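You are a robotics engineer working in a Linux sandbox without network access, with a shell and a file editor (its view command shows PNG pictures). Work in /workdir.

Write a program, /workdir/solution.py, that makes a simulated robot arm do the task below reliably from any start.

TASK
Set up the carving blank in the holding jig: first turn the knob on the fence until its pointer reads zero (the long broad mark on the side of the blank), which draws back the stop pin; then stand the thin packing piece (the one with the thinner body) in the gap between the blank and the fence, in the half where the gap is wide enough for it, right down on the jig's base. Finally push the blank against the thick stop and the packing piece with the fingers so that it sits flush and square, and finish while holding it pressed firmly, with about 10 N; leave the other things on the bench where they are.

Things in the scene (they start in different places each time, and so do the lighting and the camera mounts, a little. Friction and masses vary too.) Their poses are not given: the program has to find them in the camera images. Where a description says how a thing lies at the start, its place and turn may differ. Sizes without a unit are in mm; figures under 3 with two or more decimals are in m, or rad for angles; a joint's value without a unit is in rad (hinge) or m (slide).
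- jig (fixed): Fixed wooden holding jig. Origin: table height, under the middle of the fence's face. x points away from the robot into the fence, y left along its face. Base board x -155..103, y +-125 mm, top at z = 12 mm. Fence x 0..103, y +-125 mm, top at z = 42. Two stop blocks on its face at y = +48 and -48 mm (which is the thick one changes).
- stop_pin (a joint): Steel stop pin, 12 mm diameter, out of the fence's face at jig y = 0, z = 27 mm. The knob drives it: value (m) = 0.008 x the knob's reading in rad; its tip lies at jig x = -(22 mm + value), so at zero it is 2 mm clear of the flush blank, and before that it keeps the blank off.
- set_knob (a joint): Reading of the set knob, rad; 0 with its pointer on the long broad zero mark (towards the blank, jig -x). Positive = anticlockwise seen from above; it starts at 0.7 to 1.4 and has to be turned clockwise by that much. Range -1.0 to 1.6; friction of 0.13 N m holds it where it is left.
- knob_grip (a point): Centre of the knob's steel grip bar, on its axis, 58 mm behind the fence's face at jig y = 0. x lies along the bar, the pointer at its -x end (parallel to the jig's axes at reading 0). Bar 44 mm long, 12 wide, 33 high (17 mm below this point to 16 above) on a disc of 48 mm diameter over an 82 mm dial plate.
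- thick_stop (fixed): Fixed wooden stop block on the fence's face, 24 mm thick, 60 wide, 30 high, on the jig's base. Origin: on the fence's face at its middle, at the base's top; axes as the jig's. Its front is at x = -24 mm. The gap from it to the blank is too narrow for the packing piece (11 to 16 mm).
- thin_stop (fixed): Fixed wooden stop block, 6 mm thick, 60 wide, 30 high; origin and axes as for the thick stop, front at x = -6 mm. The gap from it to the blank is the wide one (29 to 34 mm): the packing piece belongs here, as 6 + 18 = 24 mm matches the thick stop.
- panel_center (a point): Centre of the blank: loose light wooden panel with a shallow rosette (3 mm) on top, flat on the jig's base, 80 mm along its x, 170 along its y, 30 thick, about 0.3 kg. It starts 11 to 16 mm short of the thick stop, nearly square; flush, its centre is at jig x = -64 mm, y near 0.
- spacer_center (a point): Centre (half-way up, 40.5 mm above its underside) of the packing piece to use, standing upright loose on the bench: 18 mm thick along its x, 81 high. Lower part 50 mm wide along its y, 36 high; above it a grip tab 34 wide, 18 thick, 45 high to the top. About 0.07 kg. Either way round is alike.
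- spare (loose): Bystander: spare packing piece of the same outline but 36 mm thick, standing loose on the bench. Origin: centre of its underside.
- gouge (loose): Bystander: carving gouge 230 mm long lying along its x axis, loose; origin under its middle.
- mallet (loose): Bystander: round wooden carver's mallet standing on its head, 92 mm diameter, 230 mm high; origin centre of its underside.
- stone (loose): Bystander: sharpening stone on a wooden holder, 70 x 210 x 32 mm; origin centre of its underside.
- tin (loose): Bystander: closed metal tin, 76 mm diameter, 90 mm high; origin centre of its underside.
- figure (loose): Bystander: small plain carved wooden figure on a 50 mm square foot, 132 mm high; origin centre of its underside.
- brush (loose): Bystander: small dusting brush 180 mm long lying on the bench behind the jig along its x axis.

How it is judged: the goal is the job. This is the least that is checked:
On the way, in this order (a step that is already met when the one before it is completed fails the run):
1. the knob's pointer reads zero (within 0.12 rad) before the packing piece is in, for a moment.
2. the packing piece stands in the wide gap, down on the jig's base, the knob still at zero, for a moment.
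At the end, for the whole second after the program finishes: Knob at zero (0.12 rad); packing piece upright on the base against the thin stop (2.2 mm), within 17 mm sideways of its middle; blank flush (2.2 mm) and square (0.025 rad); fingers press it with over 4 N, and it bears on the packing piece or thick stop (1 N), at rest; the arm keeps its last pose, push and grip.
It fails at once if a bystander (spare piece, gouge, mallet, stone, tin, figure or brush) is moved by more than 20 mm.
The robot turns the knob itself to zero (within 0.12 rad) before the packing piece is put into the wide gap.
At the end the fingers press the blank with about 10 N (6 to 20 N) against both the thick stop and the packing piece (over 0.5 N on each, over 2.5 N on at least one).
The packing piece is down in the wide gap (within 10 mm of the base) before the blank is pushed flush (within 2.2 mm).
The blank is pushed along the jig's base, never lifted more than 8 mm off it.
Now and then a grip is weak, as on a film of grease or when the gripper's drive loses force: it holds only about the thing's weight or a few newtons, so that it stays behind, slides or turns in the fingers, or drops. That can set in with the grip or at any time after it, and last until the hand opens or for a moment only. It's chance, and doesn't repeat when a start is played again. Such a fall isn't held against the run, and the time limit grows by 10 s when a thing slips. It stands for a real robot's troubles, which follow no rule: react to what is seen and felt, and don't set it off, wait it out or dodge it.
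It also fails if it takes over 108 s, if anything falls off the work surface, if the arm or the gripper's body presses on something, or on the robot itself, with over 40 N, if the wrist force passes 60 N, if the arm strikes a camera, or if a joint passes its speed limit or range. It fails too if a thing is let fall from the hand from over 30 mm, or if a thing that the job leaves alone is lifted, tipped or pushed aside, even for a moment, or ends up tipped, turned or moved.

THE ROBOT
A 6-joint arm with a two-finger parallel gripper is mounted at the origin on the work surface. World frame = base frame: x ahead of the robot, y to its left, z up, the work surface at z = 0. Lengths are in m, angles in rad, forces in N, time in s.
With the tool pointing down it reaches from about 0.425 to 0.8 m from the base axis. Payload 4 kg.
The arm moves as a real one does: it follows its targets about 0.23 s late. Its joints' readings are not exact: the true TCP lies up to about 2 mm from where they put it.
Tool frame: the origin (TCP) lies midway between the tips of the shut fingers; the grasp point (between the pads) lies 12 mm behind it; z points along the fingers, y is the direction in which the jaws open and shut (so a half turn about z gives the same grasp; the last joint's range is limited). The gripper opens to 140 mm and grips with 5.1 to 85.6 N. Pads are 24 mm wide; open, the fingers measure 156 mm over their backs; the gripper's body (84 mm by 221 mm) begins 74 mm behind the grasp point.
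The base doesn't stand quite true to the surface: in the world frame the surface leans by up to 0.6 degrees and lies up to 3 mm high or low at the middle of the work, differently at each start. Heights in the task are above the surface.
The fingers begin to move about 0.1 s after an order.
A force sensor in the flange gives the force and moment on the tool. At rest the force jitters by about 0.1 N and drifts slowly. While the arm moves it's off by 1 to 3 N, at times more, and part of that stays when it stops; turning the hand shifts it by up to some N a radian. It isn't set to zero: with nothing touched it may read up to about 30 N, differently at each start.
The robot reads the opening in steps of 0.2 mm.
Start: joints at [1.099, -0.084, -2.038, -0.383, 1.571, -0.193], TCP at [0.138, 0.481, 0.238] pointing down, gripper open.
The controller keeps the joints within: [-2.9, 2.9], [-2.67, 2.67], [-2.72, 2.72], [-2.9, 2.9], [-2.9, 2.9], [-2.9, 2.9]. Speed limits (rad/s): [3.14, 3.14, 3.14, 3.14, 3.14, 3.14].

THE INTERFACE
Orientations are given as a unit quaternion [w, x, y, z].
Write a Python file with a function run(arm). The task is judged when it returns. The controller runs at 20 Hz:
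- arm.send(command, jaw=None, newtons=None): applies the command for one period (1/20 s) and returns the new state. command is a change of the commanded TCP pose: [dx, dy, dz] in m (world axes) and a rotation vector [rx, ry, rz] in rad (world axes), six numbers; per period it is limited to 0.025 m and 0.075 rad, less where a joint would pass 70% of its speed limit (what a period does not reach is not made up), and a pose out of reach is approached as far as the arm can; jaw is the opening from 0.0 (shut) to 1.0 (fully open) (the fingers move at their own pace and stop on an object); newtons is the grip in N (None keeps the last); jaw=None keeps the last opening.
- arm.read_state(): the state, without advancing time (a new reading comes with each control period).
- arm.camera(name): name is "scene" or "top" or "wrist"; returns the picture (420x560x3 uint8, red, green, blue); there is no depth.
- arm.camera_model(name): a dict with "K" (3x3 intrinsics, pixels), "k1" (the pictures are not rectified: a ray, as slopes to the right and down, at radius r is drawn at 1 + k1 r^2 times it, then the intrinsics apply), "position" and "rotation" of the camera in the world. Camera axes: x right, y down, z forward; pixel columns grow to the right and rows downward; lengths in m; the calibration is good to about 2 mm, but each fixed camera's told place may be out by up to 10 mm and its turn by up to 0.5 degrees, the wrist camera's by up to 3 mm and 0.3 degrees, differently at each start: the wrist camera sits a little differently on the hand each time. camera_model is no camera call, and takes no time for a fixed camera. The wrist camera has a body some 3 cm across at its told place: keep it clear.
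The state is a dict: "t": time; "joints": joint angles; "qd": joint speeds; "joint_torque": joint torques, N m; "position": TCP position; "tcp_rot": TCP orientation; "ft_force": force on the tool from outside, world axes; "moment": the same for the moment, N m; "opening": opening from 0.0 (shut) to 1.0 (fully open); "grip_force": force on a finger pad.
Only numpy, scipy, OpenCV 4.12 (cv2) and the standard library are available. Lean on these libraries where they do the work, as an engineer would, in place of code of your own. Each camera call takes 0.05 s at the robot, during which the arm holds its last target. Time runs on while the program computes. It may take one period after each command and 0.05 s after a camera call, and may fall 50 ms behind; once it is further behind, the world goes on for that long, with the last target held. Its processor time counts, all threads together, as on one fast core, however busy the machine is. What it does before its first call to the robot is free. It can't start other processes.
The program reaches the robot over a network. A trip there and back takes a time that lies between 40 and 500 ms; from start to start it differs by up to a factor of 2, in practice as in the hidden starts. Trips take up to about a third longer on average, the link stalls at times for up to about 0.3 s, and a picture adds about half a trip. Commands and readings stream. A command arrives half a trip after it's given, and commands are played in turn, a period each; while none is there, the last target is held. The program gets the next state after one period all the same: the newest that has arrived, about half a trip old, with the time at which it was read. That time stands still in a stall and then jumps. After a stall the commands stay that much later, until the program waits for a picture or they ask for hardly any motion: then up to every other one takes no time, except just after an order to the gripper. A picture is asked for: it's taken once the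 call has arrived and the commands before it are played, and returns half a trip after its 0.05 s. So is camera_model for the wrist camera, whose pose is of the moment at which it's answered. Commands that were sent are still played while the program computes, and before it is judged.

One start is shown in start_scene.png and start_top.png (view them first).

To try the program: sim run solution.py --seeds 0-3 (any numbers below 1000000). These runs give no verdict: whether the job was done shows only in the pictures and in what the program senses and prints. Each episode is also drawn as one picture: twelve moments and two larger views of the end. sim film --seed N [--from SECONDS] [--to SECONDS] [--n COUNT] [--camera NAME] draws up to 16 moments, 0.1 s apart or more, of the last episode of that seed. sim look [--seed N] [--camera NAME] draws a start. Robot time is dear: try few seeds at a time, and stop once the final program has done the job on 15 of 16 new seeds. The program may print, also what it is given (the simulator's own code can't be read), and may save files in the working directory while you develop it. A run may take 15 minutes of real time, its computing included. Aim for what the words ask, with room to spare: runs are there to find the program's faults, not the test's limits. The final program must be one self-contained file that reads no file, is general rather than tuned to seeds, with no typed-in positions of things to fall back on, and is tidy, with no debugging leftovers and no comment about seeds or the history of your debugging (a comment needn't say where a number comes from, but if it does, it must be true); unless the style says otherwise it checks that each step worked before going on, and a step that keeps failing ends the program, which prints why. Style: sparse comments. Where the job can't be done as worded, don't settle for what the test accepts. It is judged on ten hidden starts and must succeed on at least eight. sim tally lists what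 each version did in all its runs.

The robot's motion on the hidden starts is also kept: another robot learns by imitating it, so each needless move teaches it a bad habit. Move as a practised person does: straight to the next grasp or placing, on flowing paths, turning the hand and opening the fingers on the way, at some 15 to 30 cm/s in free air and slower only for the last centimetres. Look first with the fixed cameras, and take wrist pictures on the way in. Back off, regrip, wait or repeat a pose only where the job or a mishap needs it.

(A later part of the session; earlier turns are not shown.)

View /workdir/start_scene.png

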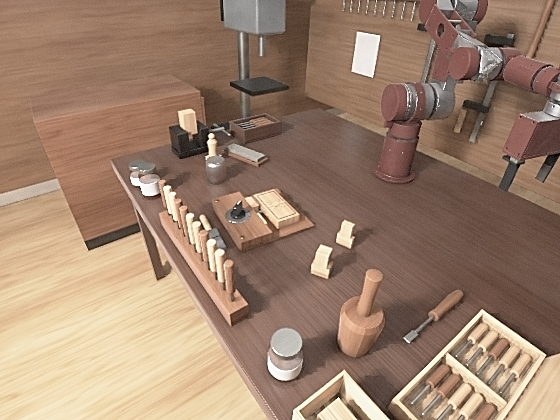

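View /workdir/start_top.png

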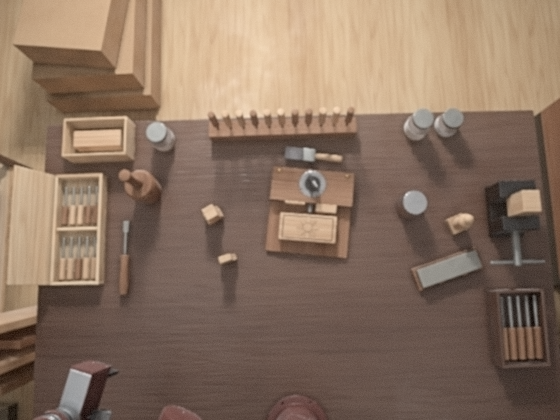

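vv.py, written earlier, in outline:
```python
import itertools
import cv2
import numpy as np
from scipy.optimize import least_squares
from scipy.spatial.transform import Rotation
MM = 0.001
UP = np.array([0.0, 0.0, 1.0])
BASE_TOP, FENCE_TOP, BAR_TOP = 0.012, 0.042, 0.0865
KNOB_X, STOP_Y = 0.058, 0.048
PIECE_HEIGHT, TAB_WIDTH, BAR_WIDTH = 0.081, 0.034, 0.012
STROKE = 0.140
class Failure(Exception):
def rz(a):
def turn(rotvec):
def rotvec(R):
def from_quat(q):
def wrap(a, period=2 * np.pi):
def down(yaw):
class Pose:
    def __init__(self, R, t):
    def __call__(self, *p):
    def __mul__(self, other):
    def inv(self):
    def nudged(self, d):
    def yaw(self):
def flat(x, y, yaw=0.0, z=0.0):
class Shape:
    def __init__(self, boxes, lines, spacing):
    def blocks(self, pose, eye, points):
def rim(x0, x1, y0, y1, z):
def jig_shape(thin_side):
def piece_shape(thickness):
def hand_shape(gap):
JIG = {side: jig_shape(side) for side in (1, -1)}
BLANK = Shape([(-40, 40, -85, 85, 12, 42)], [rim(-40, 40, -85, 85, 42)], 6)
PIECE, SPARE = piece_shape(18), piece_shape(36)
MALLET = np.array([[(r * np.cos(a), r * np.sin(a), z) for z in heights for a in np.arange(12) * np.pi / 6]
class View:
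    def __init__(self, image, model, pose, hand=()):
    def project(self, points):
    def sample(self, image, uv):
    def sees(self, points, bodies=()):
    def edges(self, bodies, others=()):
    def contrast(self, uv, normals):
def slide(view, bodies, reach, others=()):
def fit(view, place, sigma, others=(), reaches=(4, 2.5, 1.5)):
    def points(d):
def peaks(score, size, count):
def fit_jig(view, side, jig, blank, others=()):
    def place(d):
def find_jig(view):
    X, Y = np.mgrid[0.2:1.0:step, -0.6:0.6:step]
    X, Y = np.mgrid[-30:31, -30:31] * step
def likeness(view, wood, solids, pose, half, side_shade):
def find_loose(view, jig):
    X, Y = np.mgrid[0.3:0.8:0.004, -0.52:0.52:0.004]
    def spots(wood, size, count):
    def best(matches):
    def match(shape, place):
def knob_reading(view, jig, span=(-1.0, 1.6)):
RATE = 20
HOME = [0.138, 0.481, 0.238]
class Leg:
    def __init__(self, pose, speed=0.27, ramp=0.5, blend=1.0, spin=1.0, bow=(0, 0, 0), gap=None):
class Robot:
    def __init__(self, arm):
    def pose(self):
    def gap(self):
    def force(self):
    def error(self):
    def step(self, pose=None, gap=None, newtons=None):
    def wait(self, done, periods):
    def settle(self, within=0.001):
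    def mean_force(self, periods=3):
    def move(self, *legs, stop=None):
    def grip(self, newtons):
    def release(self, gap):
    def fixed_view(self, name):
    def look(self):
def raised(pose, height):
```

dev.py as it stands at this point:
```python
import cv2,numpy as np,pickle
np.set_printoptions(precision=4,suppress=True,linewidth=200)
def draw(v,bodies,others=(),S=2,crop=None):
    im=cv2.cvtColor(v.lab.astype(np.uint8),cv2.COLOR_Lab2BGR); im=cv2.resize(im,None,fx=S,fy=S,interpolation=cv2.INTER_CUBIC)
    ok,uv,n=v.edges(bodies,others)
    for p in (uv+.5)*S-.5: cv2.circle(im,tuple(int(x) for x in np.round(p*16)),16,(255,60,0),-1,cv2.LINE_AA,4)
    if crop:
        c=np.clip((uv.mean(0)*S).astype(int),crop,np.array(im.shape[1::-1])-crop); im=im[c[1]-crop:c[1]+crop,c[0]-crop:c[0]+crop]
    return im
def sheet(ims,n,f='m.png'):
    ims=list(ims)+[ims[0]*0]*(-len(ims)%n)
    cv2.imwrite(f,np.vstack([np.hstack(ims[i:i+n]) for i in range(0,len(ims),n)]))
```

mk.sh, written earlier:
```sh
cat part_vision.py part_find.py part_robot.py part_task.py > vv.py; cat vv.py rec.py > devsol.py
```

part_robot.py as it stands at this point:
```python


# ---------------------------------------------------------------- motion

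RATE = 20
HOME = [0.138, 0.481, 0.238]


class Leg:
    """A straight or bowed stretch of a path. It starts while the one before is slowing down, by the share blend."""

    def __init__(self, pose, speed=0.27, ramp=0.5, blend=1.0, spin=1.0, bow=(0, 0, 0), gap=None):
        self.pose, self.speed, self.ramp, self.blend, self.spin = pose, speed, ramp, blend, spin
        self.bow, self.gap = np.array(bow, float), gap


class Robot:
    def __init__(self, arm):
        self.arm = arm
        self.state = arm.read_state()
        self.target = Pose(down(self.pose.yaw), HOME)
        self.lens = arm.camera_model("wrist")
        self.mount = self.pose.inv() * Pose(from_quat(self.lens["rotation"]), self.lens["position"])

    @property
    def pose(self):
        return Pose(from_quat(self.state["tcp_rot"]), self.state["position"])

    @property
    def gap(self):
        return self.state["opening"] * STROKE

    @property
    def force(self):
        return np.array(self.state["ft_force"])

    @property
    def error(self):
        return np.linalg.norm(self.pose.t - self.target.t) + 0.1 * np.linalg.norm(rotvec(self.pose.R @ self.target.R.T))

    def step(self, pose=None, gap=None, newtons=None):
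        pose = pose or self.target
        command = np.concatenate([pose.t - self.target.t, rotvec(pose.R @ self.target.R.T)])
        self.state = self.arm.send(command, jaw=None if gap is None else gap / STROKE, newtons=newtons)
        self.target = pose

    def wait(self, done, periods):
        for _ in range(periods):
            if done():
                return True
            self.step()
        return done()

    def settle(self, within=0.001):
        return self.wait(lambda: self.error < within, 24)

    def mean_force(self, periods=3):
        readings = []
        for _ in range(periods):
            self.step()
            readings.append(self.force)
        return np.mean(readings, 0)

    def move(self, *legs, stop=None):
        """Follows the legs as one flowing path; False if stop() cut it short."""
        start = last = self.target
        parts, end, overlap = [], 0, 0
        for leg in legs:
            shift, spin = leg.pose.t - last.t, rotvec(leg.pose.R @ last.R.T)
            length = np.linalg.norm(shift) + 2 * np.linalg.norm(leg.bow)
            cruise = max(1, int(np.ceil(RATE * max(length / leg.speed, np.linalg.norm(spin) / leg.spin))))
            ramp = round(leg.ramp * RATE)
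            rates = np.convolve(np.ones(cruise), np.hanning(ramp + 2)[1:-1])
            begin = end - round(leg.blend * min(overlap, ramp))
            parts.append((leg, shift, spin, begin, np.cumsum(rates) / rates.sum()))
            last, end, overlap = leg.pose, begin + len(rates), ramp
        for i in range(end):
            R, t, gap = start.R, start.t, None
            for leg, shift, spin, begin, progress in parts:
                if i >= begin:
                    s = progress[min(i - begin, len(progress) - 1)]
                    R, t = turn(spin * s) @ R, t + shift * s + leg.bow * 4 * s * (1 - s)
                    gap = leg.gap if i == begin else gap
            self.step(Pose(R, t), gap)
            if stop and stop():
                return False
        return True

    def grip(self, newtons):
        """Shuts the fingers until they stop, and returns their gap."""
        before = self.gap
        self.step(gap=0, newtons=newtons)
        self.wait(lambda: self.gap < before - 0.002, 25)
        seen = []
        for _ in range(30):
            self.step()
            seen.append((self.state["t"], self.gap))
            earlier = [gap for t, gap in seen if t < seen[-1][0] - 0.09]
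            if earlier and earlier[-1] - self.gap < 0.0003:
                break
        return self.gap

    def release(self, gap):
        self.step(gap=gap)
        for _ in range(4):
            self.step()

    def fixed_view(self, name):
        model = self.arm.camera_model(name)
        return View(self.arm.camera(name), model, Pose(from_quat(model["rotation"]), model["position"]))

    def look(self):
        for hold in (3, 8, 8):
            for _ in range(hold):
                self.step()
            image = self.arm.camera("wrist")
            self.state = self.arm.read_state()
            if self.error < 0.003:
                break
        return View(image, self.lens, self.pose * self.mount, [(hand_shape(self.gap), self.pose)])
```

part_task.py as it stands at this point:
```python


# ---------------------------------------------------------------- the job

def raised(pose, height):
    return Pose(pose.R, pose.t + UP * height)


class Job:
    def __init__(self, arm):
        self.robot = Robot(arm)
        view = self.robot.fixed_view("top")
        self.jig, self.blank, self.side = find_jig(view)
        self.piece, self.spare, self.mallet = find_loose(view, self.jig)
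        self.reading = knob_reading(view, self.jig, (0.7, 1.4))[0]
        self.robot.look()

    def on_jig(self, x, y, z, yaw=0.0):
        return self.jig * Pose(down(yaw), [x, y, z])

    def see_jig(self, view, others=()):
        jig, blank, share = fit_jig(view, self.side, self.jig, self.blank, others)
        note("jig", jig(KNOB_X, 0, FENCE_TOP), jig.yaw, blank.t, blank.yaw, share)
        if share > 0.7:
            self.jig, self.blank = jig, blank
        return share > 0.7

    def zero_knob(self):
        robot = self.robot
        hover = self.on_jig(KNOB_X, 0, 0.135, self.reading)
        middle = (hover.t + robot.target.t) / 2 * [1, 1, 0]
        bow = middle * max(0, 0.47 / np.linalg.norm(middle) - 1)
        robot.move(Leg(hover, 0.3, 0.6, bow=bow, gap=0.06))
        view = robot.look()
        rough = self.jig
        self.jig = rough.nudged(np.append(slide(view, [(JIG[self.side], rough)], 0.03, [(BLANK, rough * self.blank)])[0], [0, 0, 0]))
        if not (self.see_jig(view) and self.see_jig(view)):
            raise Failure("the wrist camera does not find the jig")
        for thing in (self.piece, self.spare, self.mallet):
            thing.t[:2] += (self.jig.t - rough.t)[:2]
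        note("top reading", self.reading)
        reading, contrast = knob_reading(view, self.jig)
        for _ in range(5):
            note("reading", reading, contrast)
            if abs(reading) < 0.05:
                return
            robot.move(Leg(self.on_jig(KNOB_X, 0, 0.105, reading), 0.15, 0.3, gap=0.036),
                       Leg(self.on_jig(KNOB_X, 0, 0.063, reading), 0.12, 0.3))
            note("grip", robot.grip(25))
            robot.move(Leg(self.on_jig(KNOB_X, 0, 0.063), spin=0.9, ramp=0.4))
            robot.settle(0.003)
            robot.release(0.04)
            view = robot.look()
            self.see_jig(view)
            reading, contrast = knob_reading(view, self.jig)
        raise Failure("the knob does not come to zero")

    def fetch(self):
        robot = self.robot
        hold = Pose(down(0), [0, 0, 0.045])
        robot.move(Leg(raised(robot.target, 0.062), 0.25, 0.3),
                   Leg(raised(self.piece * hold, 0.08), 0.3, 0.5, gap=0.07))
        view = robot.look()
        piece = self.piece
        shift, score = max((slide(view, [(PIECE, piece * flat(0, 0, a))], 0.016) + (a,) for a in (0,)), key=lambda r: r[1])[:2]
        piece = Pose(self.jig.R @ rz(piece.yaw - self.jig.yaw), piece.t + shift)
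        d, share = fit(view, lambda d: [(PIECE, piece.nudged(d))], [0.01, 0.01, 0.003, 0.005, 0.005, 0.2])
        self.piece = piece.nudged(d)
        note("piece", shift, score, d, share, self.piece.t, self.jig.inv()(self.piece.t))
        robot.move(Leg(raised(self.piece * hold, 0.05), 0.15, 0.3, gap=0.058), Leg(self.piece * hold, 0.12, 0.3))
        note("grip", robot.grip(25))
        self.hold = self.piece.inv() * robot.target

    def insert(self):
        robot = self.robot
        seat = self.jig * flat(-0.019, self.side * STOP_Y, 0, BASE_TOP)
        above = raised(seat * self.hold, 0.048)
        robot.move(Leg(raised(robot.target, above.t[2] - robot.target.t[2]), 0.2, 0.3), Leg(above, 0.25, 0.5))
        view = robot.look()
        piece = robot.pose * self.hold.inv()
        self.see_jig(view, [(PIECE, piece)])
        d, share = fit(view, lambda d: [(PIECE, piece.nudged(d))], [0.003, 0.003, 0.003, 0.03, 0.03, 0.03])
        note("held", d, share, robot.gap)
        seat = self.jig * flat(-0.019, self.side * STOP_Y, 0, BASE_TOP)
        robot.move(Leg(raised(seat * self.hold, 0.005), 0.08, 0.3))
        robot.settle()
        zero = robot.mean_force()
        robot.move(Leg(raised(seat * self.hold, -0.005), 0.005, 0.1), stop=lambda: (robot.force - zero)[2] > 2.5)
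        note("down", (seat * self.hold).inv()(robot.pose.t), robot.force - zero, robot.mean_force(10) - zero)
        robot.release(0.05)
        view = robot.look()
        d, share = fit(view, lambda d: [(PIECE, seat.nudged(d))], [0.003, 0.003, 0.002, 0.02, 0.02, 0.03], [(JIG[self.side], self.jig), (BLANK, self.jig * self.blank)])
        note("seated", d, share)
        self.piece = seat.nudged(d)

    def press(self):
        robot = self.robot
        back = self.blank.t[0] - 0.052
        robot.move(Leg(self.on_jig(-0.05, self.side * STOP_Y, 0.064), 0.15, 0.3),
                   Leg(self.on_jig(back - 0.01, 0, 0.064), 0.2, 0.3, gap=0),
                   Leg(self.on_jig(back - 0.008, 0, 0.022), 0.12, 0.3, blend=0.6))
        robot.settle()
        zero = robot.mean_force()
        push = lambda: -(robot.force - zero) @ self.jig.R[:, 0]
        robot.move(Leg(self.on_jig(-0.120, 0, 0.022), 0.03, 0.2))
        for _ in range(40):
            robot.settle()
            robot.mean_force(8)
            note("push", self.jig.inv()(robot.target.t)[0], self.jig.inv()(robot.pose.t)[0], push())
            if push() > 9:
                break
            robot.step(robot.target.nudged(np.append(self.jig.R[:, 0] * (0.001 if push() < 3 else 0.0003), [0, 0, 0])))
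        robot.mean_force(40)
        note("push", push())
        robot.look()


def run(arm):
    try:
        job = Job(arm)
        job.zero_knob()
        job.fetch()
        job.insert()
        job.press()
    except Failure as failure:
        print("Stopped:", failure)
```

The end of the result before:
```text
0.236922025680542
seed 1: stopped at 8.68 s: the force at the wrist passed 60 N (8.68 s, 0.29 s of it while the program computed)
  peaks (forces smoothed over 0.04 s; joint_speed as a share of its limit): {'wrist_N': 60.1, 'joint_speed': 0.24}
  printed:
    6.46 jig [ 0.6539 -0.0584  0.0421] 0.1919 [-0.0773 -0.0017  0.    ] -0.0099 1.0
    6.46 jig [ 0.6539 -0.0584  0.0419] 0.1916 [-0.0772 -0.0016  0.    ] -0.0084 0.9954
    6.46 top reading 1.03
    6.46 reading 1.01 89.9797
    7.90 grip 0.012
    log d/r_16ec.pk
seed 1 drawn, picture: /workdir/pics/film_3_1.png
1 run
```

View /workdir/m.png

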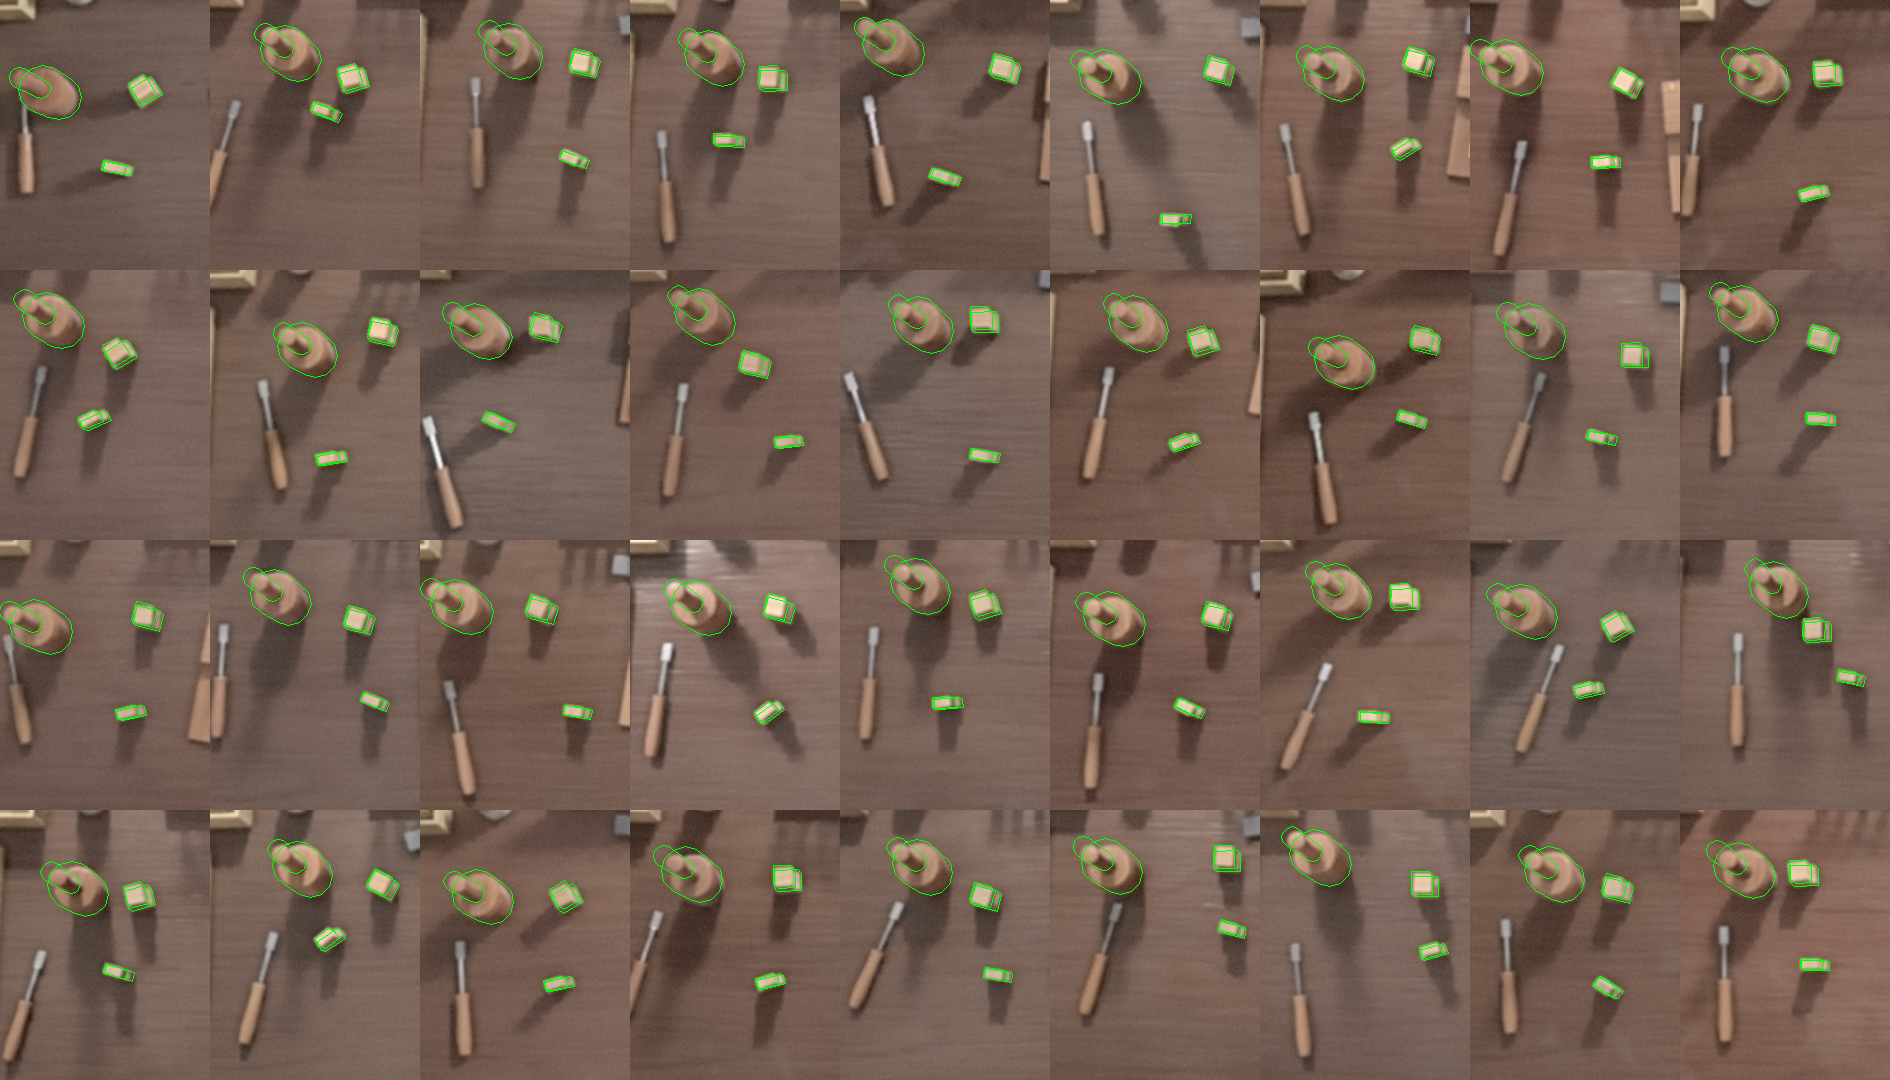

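```bash
cd /workdir; cat > lg.py <<'E'
import sys
from vv import *
from dev import *
L=pickle.load(open('d/r_%s.pk'%sys.argv[1],'rb')); a,b=map(float,sys.argv[2:4]); k=int(sys.argv[4]) if len(sys.argv)>4 else 1
S=[s for s in L['steps'] if a<=s[2]['t']<=b]; f0=S[0][2]['ft_force']; m0=S[0][2]['moment']
np.set_printoptions(precision=1,floatmode='fixed')
for c,j,s in S[::k]:
    R=from_quat(s['tcp_rot'])
    print('%.2f'%s['t'],(c[:3]+HOME)*1e3,s['position']*1e3,'%.3f'%Pose(R,[0,0,0]).yaw,s['ft_force']-f0,'Mz %.2f'%(s['moment']-m0)[2],'gap %.1f gf %.1f'%(s['opening']*140,s['grip_force']),j if j is not None else '')
E
python3 lg.py 16ec 6.9 9
```

```text
6.90 [653.8 -57.6  97.1] [643.3 -42.9 137.2] 1.209 [0.0 0.0 0.0] Mz 0.00 gap 39.6 gf 0.0 
6.96 [654.2 -58.2  90.2] [644.3 -43.8 135.5] 1.209 [-0.3  0.5  0.9] Mz -0.01 gap 37.0 gf 0.0 
7.01 [654.3 -58.4  83.9] [645.5 -45.2 132.9] 1.208 [ 0.1 -0.4  0.8] Mz -0.01 gap 36.4 gf 0.0 
7.06 [654.2 -58.4  77.9] [646.7 -47.0 129.1] 1.207 [ 0.4 -0.4  0.3] Mz -0.02 gap 36.2 gf 0.0 
7.10 [654.2 -58.4  72.2] [647.7 -48.7 125.4] 1.206 [-0.2 -0.2  0.6] Mz 0.00 gap 36.0 gf 0.0 
7.16 [654.1 -58.4  67.6] [649.3 -51.2 119.4] 1.205 [0.0 0.5 0.0] Mz -0.00 gap 36.0 gf 0.0 
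7.21 [654.1 -58.4  64.6] [650.7 -53.3 113.6] 1.204 [ 0.1 -0.8  0.2] Mz -0.02 gap 36.0 gf 0.0 
7.26 [654.1 -58.4  63.2] [651.8 -55.1 107.2] 1.203 [ 0.5 -1.1  0.1] Mz -0.01 gap 36.0 gf 0.0 
7.31 [654.1 -58.4  62.9] [652.4 -56.4 100.5] 1.202 [ 0.2 -1.0  0.5] Mz -0.01 gap 36.0 gf 0.0 
7.35 [654.1 -58.4  62.9] [652.8 -57.2  95.0] 1.202 [-0.3 -1.4 -0.0] Mz 0.00 gap 36.0 gf 0.0 0.0
7.41 [654.1 -58.4  62.9] [653.6 -57.9  87.9] 1.201 [ 0.3 -1.2  0.1] Mz -0.01 gap 36.0 gf 0.0 
7.45 [654.1 -58.4  62.9] [654.1 -58.3  83.5] 1.201 [ 0.9 -0.5  0.5] Mz -0.01 gap 36.0 gf 0.0 
7.49 [654.1 -58.4  62.9] [654.3 -58.5  79.1] 1.201 [ 0.8 -0.7  0.4] Mz -0.02 gap 36.0 gf 0.0 
7.56 [654.1 -58.4  62.9] [653.9 -58.5  72.8] 1.201 [ 0.4 -0.9 -0.7] Mz -0.02 gap 36.0 gf 0.0 
7.61 [654.1 -58.4  62.9] [653.7 -58.5  69.4] 1.201 [ 0.3 -0.4 -1.1] Mz -0.01 gap 36.0 gf 0.0 
7.65 [654.1 -58.4  62.9] [653.8 -58.5  67.6] 1.202 [ 0.6 -1.0 -0.5] Mz -0.01 gap 33.5 gf 0.0 
7.71 [654.1 -58.4  62.9] [654.2 -58.6  66.3] 1.202 [ 0.9 -0.4 -0.0] Mz -0.02 gap 23.9 gf 0.0 
7.76 [654.1 -58.4  62.9] [654.1 -58.5  65.6] 1.202 [-35.4   8.0  39.6] Mz 0.16 gap 13.9 gf 21.6 
7.80 [654.1 -58.4  62.9] [653.1 -57.9  65.4] 1.204 [-36.4   5.1  33.6] Mz 0.02 gap 12.0 gf 25.1 
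7.85 [654.1 -58.4  62.9] [653.0 -58.0  65.5] 1.204 [-33.9   6.6  28.5] Mz 0.07 gap 12.0 gf 25.1 
7.90 [654.1 -58.4  62.9] [653.1 -58.0  65.5] 1.204 [-36.0   6.9  30.0] Mz 0.11 gap 12.0 gf 25.2 
7.96 [654.1 -58.4  62.9] [653.1 -58.0  65.5] 1.204 [-37.5   5.9  32.2] Mz 0.05 gap 12.0 gf 25.2 
8.01 [654.1 -58.4  62.9] [653.1 -58.0  65.4] 1.204 [-39.3   7.8  34.5] Mz 0.06 gap 12.0 gf 25.2 
8.05 [654.1 -58.4  62.9] [653.1 -58.0  65.4] 1.204 [-39.6   7.2  34.7] Mz 0.05 gap 12.0 gf 25.2 
8.10 [654.1 -58.4  62.9] [653.2 -58.0  65.4] 1.204 [-40.4   7.1  35.8] Mz 0.05 gap 12.0 gf 25.2 
8.15 [654.1 -58.4  62.9] [653.2 -58.0  65.4] 1.204 [-40.7   7.6  36.2] Mz 0.08 gap 12.0 gf 25.2 
8.21 [654.1 -58.4  62.9] [653.2 -58.0  65.4] 1.204 [-40.7   7.1  35.7] Mz 0.04 gap 12.0 gf 25.2 
8.25 [654.1 -58.4  62.9] [653.2 -58.0  65.4] 1.204 [-41.0   7.5  36.2] Mz 0.06 gap 12.0 gf 25.2 
8.30 [654.1 -58.4  62.9] [653.2 -58.0  65.4] 1.203 [-40.8   7.2  36.3] Mz 0.08 gap 12.0 gf 25.2 
8.35 [654.1 -58.4  62.9] [653.2 -58.0  65.4] 1.200 [-41.0   7.2  36.2] Mz 0.14 gap 12.0 gf 25.2 
8.41 [654.1 -58.4  62.9] [653.2 -58.0  65.4] 1.190 [-41.2   7.6  36.5] Mz 0.16 gap 12.0 gf 25.2 
8.46 [654.1 -58.4  62.9] [653.1 -58.0  65.4] 1.176 [-41.8   7.3  36.5] Mz 0.14 gap 12.0 gf 25.2 
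8.51 [654.1 -58.4  62.9] [653.1 -58.0  65.4] 1.156 [-42.5   7.5  37.3] Mz 0.16 gap 12.0 gf 25.3 
8.55 [654.1 -58.4  62.9] [653.1 -58.0  65.4] 1.134 [-43.2   7.9  37.7] Mz 0.16 gap 12.0 gf 25.3
```

```bash
cd /workdir; python3 lg.py 16ec 5.3 6.7; cat > ld.py <<'E'
from vv import *
from dev import *
def load(n):
    L=pickle.load(open('d/r_%s.pk'%n,'rb')); m,s=L['models']['wrist']
    P=lambda s:Pose(from_quat(s['tcp_rot']),s['position'])
    mount=P(s).inv()*Pose(from_quat(m['rotation']),m['position']); V=[]
    for n,im,s in L['pics']:
        if n=='wrist': v=View(im,m,P(s)*mount,[(hand_shape(s['opening']*.14),P(s))])
        else: mm=L['models'][n][0]; v=View(im,mm,Pose(from_quat(mm['rotation']),mm['position']))
        v.s=s; v.im=im; v.name=n; v.tool=P(s); V.append(v)
    return L,mount,V
E
python3 -c "
from ld import *
L,m,V=load('16ec'); print(m.t,rotvec(m.R))
for v in V: print(v.s['t'],v.s['position'],v.s['qd'])
log,pics,j,B=pickle.load(open('d/e1.pk','rb'))
print(np.abs(pics[2][1][230:340].astype(int)-V[1].im[230:340]).mean(), pics[2][2]['K'],L['models']['wrist'][0]['K'])
"
```

```text
5.32 [596.8  17.2 148.4] [518.4 110.7 165.5] 1.230 [0.0 0.0 0.0] Mz 0.00 gap 60.0 gf 0.0 
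5.37 [605.2   6.6 146.5] [527.4 100.3 163.5] 1.229 [ 0.3  0.0 -0.6] Mz -0.00 gap 60.0 gf 0.0 
5.42 [613.3  -3.7 144.6] [536.3  89.8 161.6] 1.227 [ 0.6 -0.1 -1.7] Mz -0.02 gap 60.0 gf 0.0 
5.47 [620.8 -13.3 142.9] [546.7  77.5 159.2] 1.225 [ 0.4  0.2 -0.9] Mz -0.00 gap 60.0 gf 0.0 
5.53 [627.3 -21.8 141.4] [555.5  66.9 157.2] 1.224 [ 1.2 -0.0  0.0] Mz -0.00 gap 60.0 gf 0.0 
5.56 [632.8 -28.9 140.1] [561.3  59.8 155.9] 1.223 [ 1.8 -0.0 -0.2] Mz 0.01 gap 60.0 gf 0.0 
5.62 [636.9 -34.3 139.2] [571.7  47.4 153.6] 1.221 [ 0.2  0.8 -0.8] Mz -0.01 gap 60.0 gf 0.0 
5.67 [639.8 -38.1 138.5] [580.5  36.8 151.8] 1.219 [ 0.7 -0.5 -0.7] Mz -0.00 gap 60.0 gf 0.0 
5.72 [641.5 -40.5 138.1] [590.4  24.3 149.5] 1.217 [ 0.5  0.5 -0.9] Mz 0.01 gap 60.0 gf 0.0 
5.77 [642.4 -41.7 137.9] [597.3  15.6 147.7] 1.216 [ 0.4  0.4 -1.0] Mz -0.00 gap 60.0 gf 0.0 
5.83 [642.8 -42.1 137.8] [606.4   3.7 145.4] 1.214 [ 0.6 -0.2 -0.8] Mz -0.01 gap 60.0 gf 0.0 
5.88 [642.9 -42.2 137.8] [613.5  -5.8 143.5] 1.212 [ 0.8 -0.4 -0.8] Mz -0.00 gap 60.0 gf 0.0 
5.92 [642.9 -42.2 137.8] [618.9 -13.1 142.0] 1.211 [ 0.3 -0.2 -1.2] Mz 0.01 gap 60.0 gf 0.0 
5.97 [642.9 -42.2 137.8] [624.5 -20.7 140.4] 1.209 [-0.1 -0.7 -1.1] Mz -0.01 gap 60.0 gf 0.0 
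6.02 [642.9 -42.2 137.8] [629.0 -27.1 139.0] 1.208 [ 1.2 -0.0 -1.1] Mz 0.00 gap 60.0 gf 0.0 
6.51 [643.0 -42.4 137.5] [642.5 -41.8 138.3] 1.209 [ 0.6  0.0 -0.7] Mz 0.01 gap 60.0 gf 0.0 0.2571428571428571
6.55 [643.4 -43.0 136.2] [642.6 -42.0 138.3] 1.209 [ 0.5  0.3 -0.8] Mz 0.01 gap 60.0 gf 0.0 
6.61 [644.4 -44.3 133.5] [642.7 -42.1 138.3] 1.209 [ 0.4  0.3 -0.9] Mz -0.01 gap 60.0 gf 0.0 
6.66 [645.9 -46.4 129.2] [642.8 -42.2 138.3] 1.209 [ 0.3  0.1 -0.9] Mz -0.00 gap 60.0 gf 0.0 
[ 0.08   -0.0061 -0.18  ] [-0.2101 -0.2089  1.5597]
0.4667 [0.1358 0.4763 0.2326] [-0.0001  0.0005 -0.0007  0.0003  0.0002 -0.0003]
1.2083 [0.1358 0.4763 0.2326] [-0.0002  0.0001  0.0002  0.0002 -0.0003  0.    ]
1.9583 [0.1359 0.4763 0.2326] [-0.0001  0.0003 -0.0004  0.0003  0.0004 -0.0002]
2.7083 [0.1358 0.4763 0.2326] [ 0.     -0.0004 -0.0005 -0.0004 -0.0001 -0.0001]
6.4 [ 0.642  -0.0415  0.1382] [-0.0048  0.0148  0.0235  0.0068  0.0009 -0.0089]
1.7054383116883116 [[329.1422   0.     281.3622]
 [  0.     329.1422 212.4024]
 [  0.       0.       1.    ]] [[329.1422   0.     281.3622]
 [  0.     329.1422 212.4024]
 [  0.       0.       1.    ]]
```

```bash
cd /workdir; cat > a7.py <<'E'
from ld import *
from scipy.signal import lsim, lti
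L,m,V=load('16ec'); S=[s for s in L['steps'] if 2.7<s[2]['t']<7.7]
for lo,hi,ax in ((2.7,6.1,1),(6.45,7.72,2)):
  S=[s for s in L['steps'] if lo<s[2]['t']<hi]
  t=np.array([s[2]['t'] for s in S]); c=np.array([s[0][ax] for s in S]); p=np.array([s[2]['position'][ax] for s in S])
  tc=t[0]+.05*np.arange(len(t))
  def res(x):
    tt=np.arange(t[0]-.5,t[-1]+.1,.005); u=np.interp(tt-x[0],tc,c)-c[0]
    y=lsim(lti([1],[x[2],x[1],1]),u,tt-tt[0])[1]
    return (np.interp(t,tt,y)+x[3]-p)[12 if ax==1 else 0:]*1e3
  o=least_squares(res,[.2,.2,.01,p[0]],x_scale=[.1,.1,.01,.01]); print(o.x,np.abs(o.fun).max(),np.roots([o.x[2],o.x[1],1]))
E
python3 a7.py
```

```text
[0.325  0.1324 0.0002 0.4778] 0.22964253352852904 [-569.8442   -7.6534]
[0.2636 0.159  0.0058 0.1382] 0.4695789032870268 [-17.5201  -9.8157]
scipy/signal/_ltisys.py:1970: RuntimeWarning: overflow encountered in matmul
  xout[i] = xout[i-1] @ Ad + U[i-1] @ Bd0 + U[i] @ Bd1
scipy/signal/_ltisys.py:1972: RuntimeWarning: overflow encountered in matmul
  yout = squeeze(xout @ C.T) + squeeze(U @ D.T)
scipy/signal/_ltisys.py:1972: RuntimeWarning: invalid value encountered in matmul
  yout = squeeze(xout @ C.T) + squeeze(U @ D.T)
```

```bash
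cd /workdir; cat > a8.py <<'E'
from ld import *
log,pics,j,B=pickle.load(open('d/e1.pk','rb'))
o=[]
for k in (2,6):
    n,im,m,s0,s1,s2=pics[k]; T=Pose(from_quat(s2['tcp_rot']),s2['position']); v=View(im,m,T.inv()*Pose(from_quat(m['rotation']),m['position'])); g=s2['opening']*70
    Z,Y=np.mgrid[8:-100:-.15,-8:34:.15]
    for x in (12,):
      for sg in (1,-1):
        P=np.dstack([Z*0+x,sg*(g+Y),Z])*MM
        a=v.sample(im,v.project(P))[...,::-1].copy(); a=np.uint8(255*(a/255.)**.6)
        for y in range(0,34,4): a[:,int((y+8)/.15)][::6]=(0,255,0)
        for z in range(0,-100,-10): a[int((8-z)/.15)][::6]=(0,255,0)
        o.append(a)
sheet(o,4)
E
python3 a8.py
```

View /workdir/m.png

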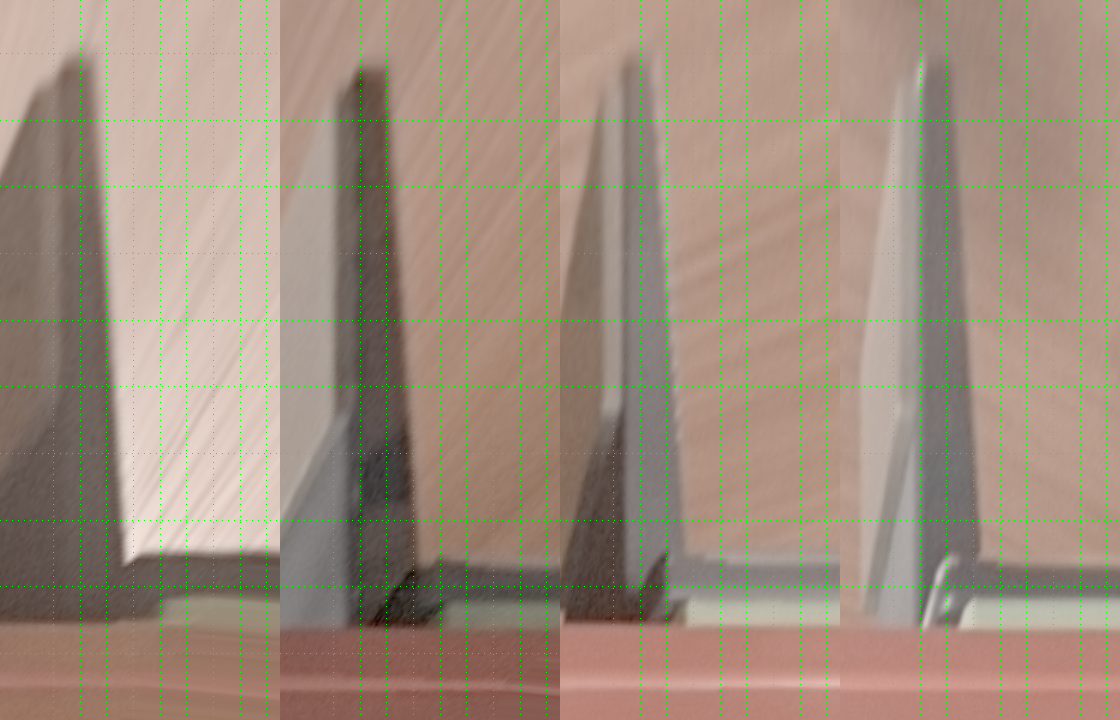

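```bash
cd /workdir; python3 - <<'E'
s=open('part_robot.py').read()
s=s.replace("HOME = [","LEAD = 0.09  # s of the arm's lag that is made up by commanding ahead\nHOME = [")
s=s.replace("self.target = Pose(down(self.pose.yaw), HOME)","self.target = self.sent = Pose(down(self.pose.yaw), HOME)")
s=s.replace('''self.lens["position"])

''','''self.lens["position"])
        self.centre_camera()

    def centre_camera(self):
        """Corrects the wrist camera's sideways place, by the backs of the fingers in its picture."""
        view = View(self.arm.camera("wrist"), self.lens, self.mount)
        g = self.gap / MM / 2
        backs = Shape([], [[(12, s * (g + 7.3), -3), (12, s * (g + 11.3), -68)] for s in (1, -1)], 2)
        d, share = fit(view, lambda d: [(backs, flat(0, d[0], 0, d[1]))], [0.003, 0.004], reaches=(8, 4, 2))
        note("mount", d, share)
        if share > 0.7:
            self.mount.t[1] -= d[0]

''',1)
a=s.index("    def step("); b=s.index("    def wait(")
s=s[:a]+'''    def step(self, pose=None, gap=None, newtons=None):
        pose = pose or self.target
        ahead = pose.nudged(LEAD * RATE * between(self.target, pose))
        command = between(self.sent, ahead)
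        command /= max(1, np.linalg.norm(command[:3]) / 0.024, np.linalg.norm(command[3:]) / 0.072)
        self.state = self.arm.send(command, jaw=None if gap is None else gap / STROKE, newtons=newtons)
        self.target, self.sent = pose, self.sent.nudged(command)

'''+s[b:]
s=s.replace("np.linalg.norm(self.pose.t - self.target.t) + 0.1 * np.linalg.norm(rotvec(self.pose.R @ self.target.R.T))","np.linalg.norm(between(self.pose, self.target) * [1, 1, 1, 0.1, 0.1, 0.1])")
s=s.replace('''def move(self, *legs, stop=None):
        """Follows the legs as one flowing path; False if stop() cut it short."""''','''def move(self, *legs, stop=None, give=False):
        """Follows the legs as one flowing path; False if stop() cut it short.
        With give, the hand only turns, and lets what it holds decide its place."""''')
s=s.replace('''            self.step(Pose(R, t), gap)
''','''            if give:
                t = self.target.t + 0.15 * (self.pose.t - self.target.t)
            self.step(Pose(R, t), gap)
''')
s=s.replace("for hold in (3, 8, 8)","for hold in (5, 6, 8)").replace("self.error < 0.003","self.error < 0.0015")
open('part_robot.py','w').write(s)
s=open('part_vision.py').read()
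s=s.replace('''def flat(''','''def between(a, b):
    return np.concatenate([b.t - a.t, rotvec(b.R @ a.R.T)])


def flat(''')
open('part_vision.py','w').write(s)
s=open('part_task.py').read()
s=s.replace("        self.robot.look()\n","",1)
s=s.replace('''            note("grip", robot.grip(25))
            robot.move(Leg(self.on_jig(KNOB_X, 0, 0.063), spin=0.9, ramp=0.4))
''','''            robot.settle(0.002)
            note("grip", robot.grip(13))
            robot.move(Leg(self.on_jig(KNOB_X, 0, 0.063), spin=0.9, ramp=0.4), give=True)
''')
s=s.replace('''        note("grip", robot.grip(25))''','''        robot.settle(0.002)
        note("grip", robot.grip(15))''')
s=s.replace("(0.001 if push() < 3 else 0.0003)","(0.0005 if push() < 3 else 0.00015)").replace("-0.120, 0","-0.119, 0").replace("raised(seat * self.hold, -0.005), 0.005","raised(seat * self.hold, -0.005), 0.004")
open('part_task.py','w').write(s)
E
sh mk.sh; sim run devsol.py --seeds 1
```

```text
seed 1: ran (36.81 s, 0.14 s of it while the program computed)
  peaks (forces smoothed over 0.04 s; joint_speed as a share of its limit): {'wrist_N': 17.95, 'joint_speed': 0.28}
  printed:
    0.47 mount [-0.001  -0.0024] 1.0
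    4.72 jig [ 0.6525 -0.0572  0.0413] 0.1907 [-0.0773 -0.0017  0.    ] -0.0087 1.0
    4.72 jig [ 0.6525 -0.0572  0.0413] 0.1907 [-0.0773 -0.0018  0.    ] -0.0081 1.0
    4.72 top reading 1.015
    4.72 reading 1.04 93.3812
    6.47 grip 0.012
    9.12 jig [ 0.6523 -0.0569  0.0413] 0.1911 [-0.0773 -0.0018  0.    ] -0.0081 1.0
    9.12 reading 0.08 99.0481
    10.88 grip 0.0124
    12.38 jig [ 0.6524 -0.0569  0.0413] 0.1911 [-0.0773 -0.0018  0.    ] -0.0081 1.0
    12.38 reading 0.005 102.947
    14.99 piece [0.     0.0012 0.    ] 0.6019 [-0.0005 -0.0003  0.0006  0.0001  0.0002 -0.0063] 0.8061 [0.496  0.3086 0.0006] [-0.0256  0.3885 -0.0009]
    16.68 grip 0.0338
    19.77 jig [ 0.6514 -0.0561  0.0407] 0.1919 [-0.0773 -0.0018  0.    ] -0.0109 0.9798
    19.77 held [-0.0003 -0.0002 -0.0013 -0.0068  0.004   0.0054] 0.96 0.0338
    22.97 down [ 0.0003  0.0006 -0.0016] [-0.4642  0.6284  2.8201] [-1.303   0.9528  7.4591]
    23.82 seated [ 0.0015 -0.0009 -0.0011 -0.0026 -0.0082  0.0045] 0.9342
    27.85 push -0.119 -0.1191 1.4513
    28.32 push -0.1185 -0.1186 0.9025
    28.77 push -0.118 -0.1181 0.7749
    29.22 push -0.1175 -0.1176 1.1626
    29.67 push -0.117 -0.117 0.9236
    30.12 push -0.1165 -0.1165 1.3687
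    30.56 push -0.116 -0.1161 1.2784
    31.01 push -0.1155 -0.1156 1.3138
    31.46 push -0.115 -0.1151 1.1396
    31.92 push -0.1145 -0.1147 3.7975
    32.36 push -0.1144 -0.1147 7.9393
    32.82 push -0.1142 -0.1147 9.0807
    34.82 push 9.3958
    log d/r_9527.pk
seed 1 drawn, picture: /workdir/pics/film_4_1.png
1 run
```

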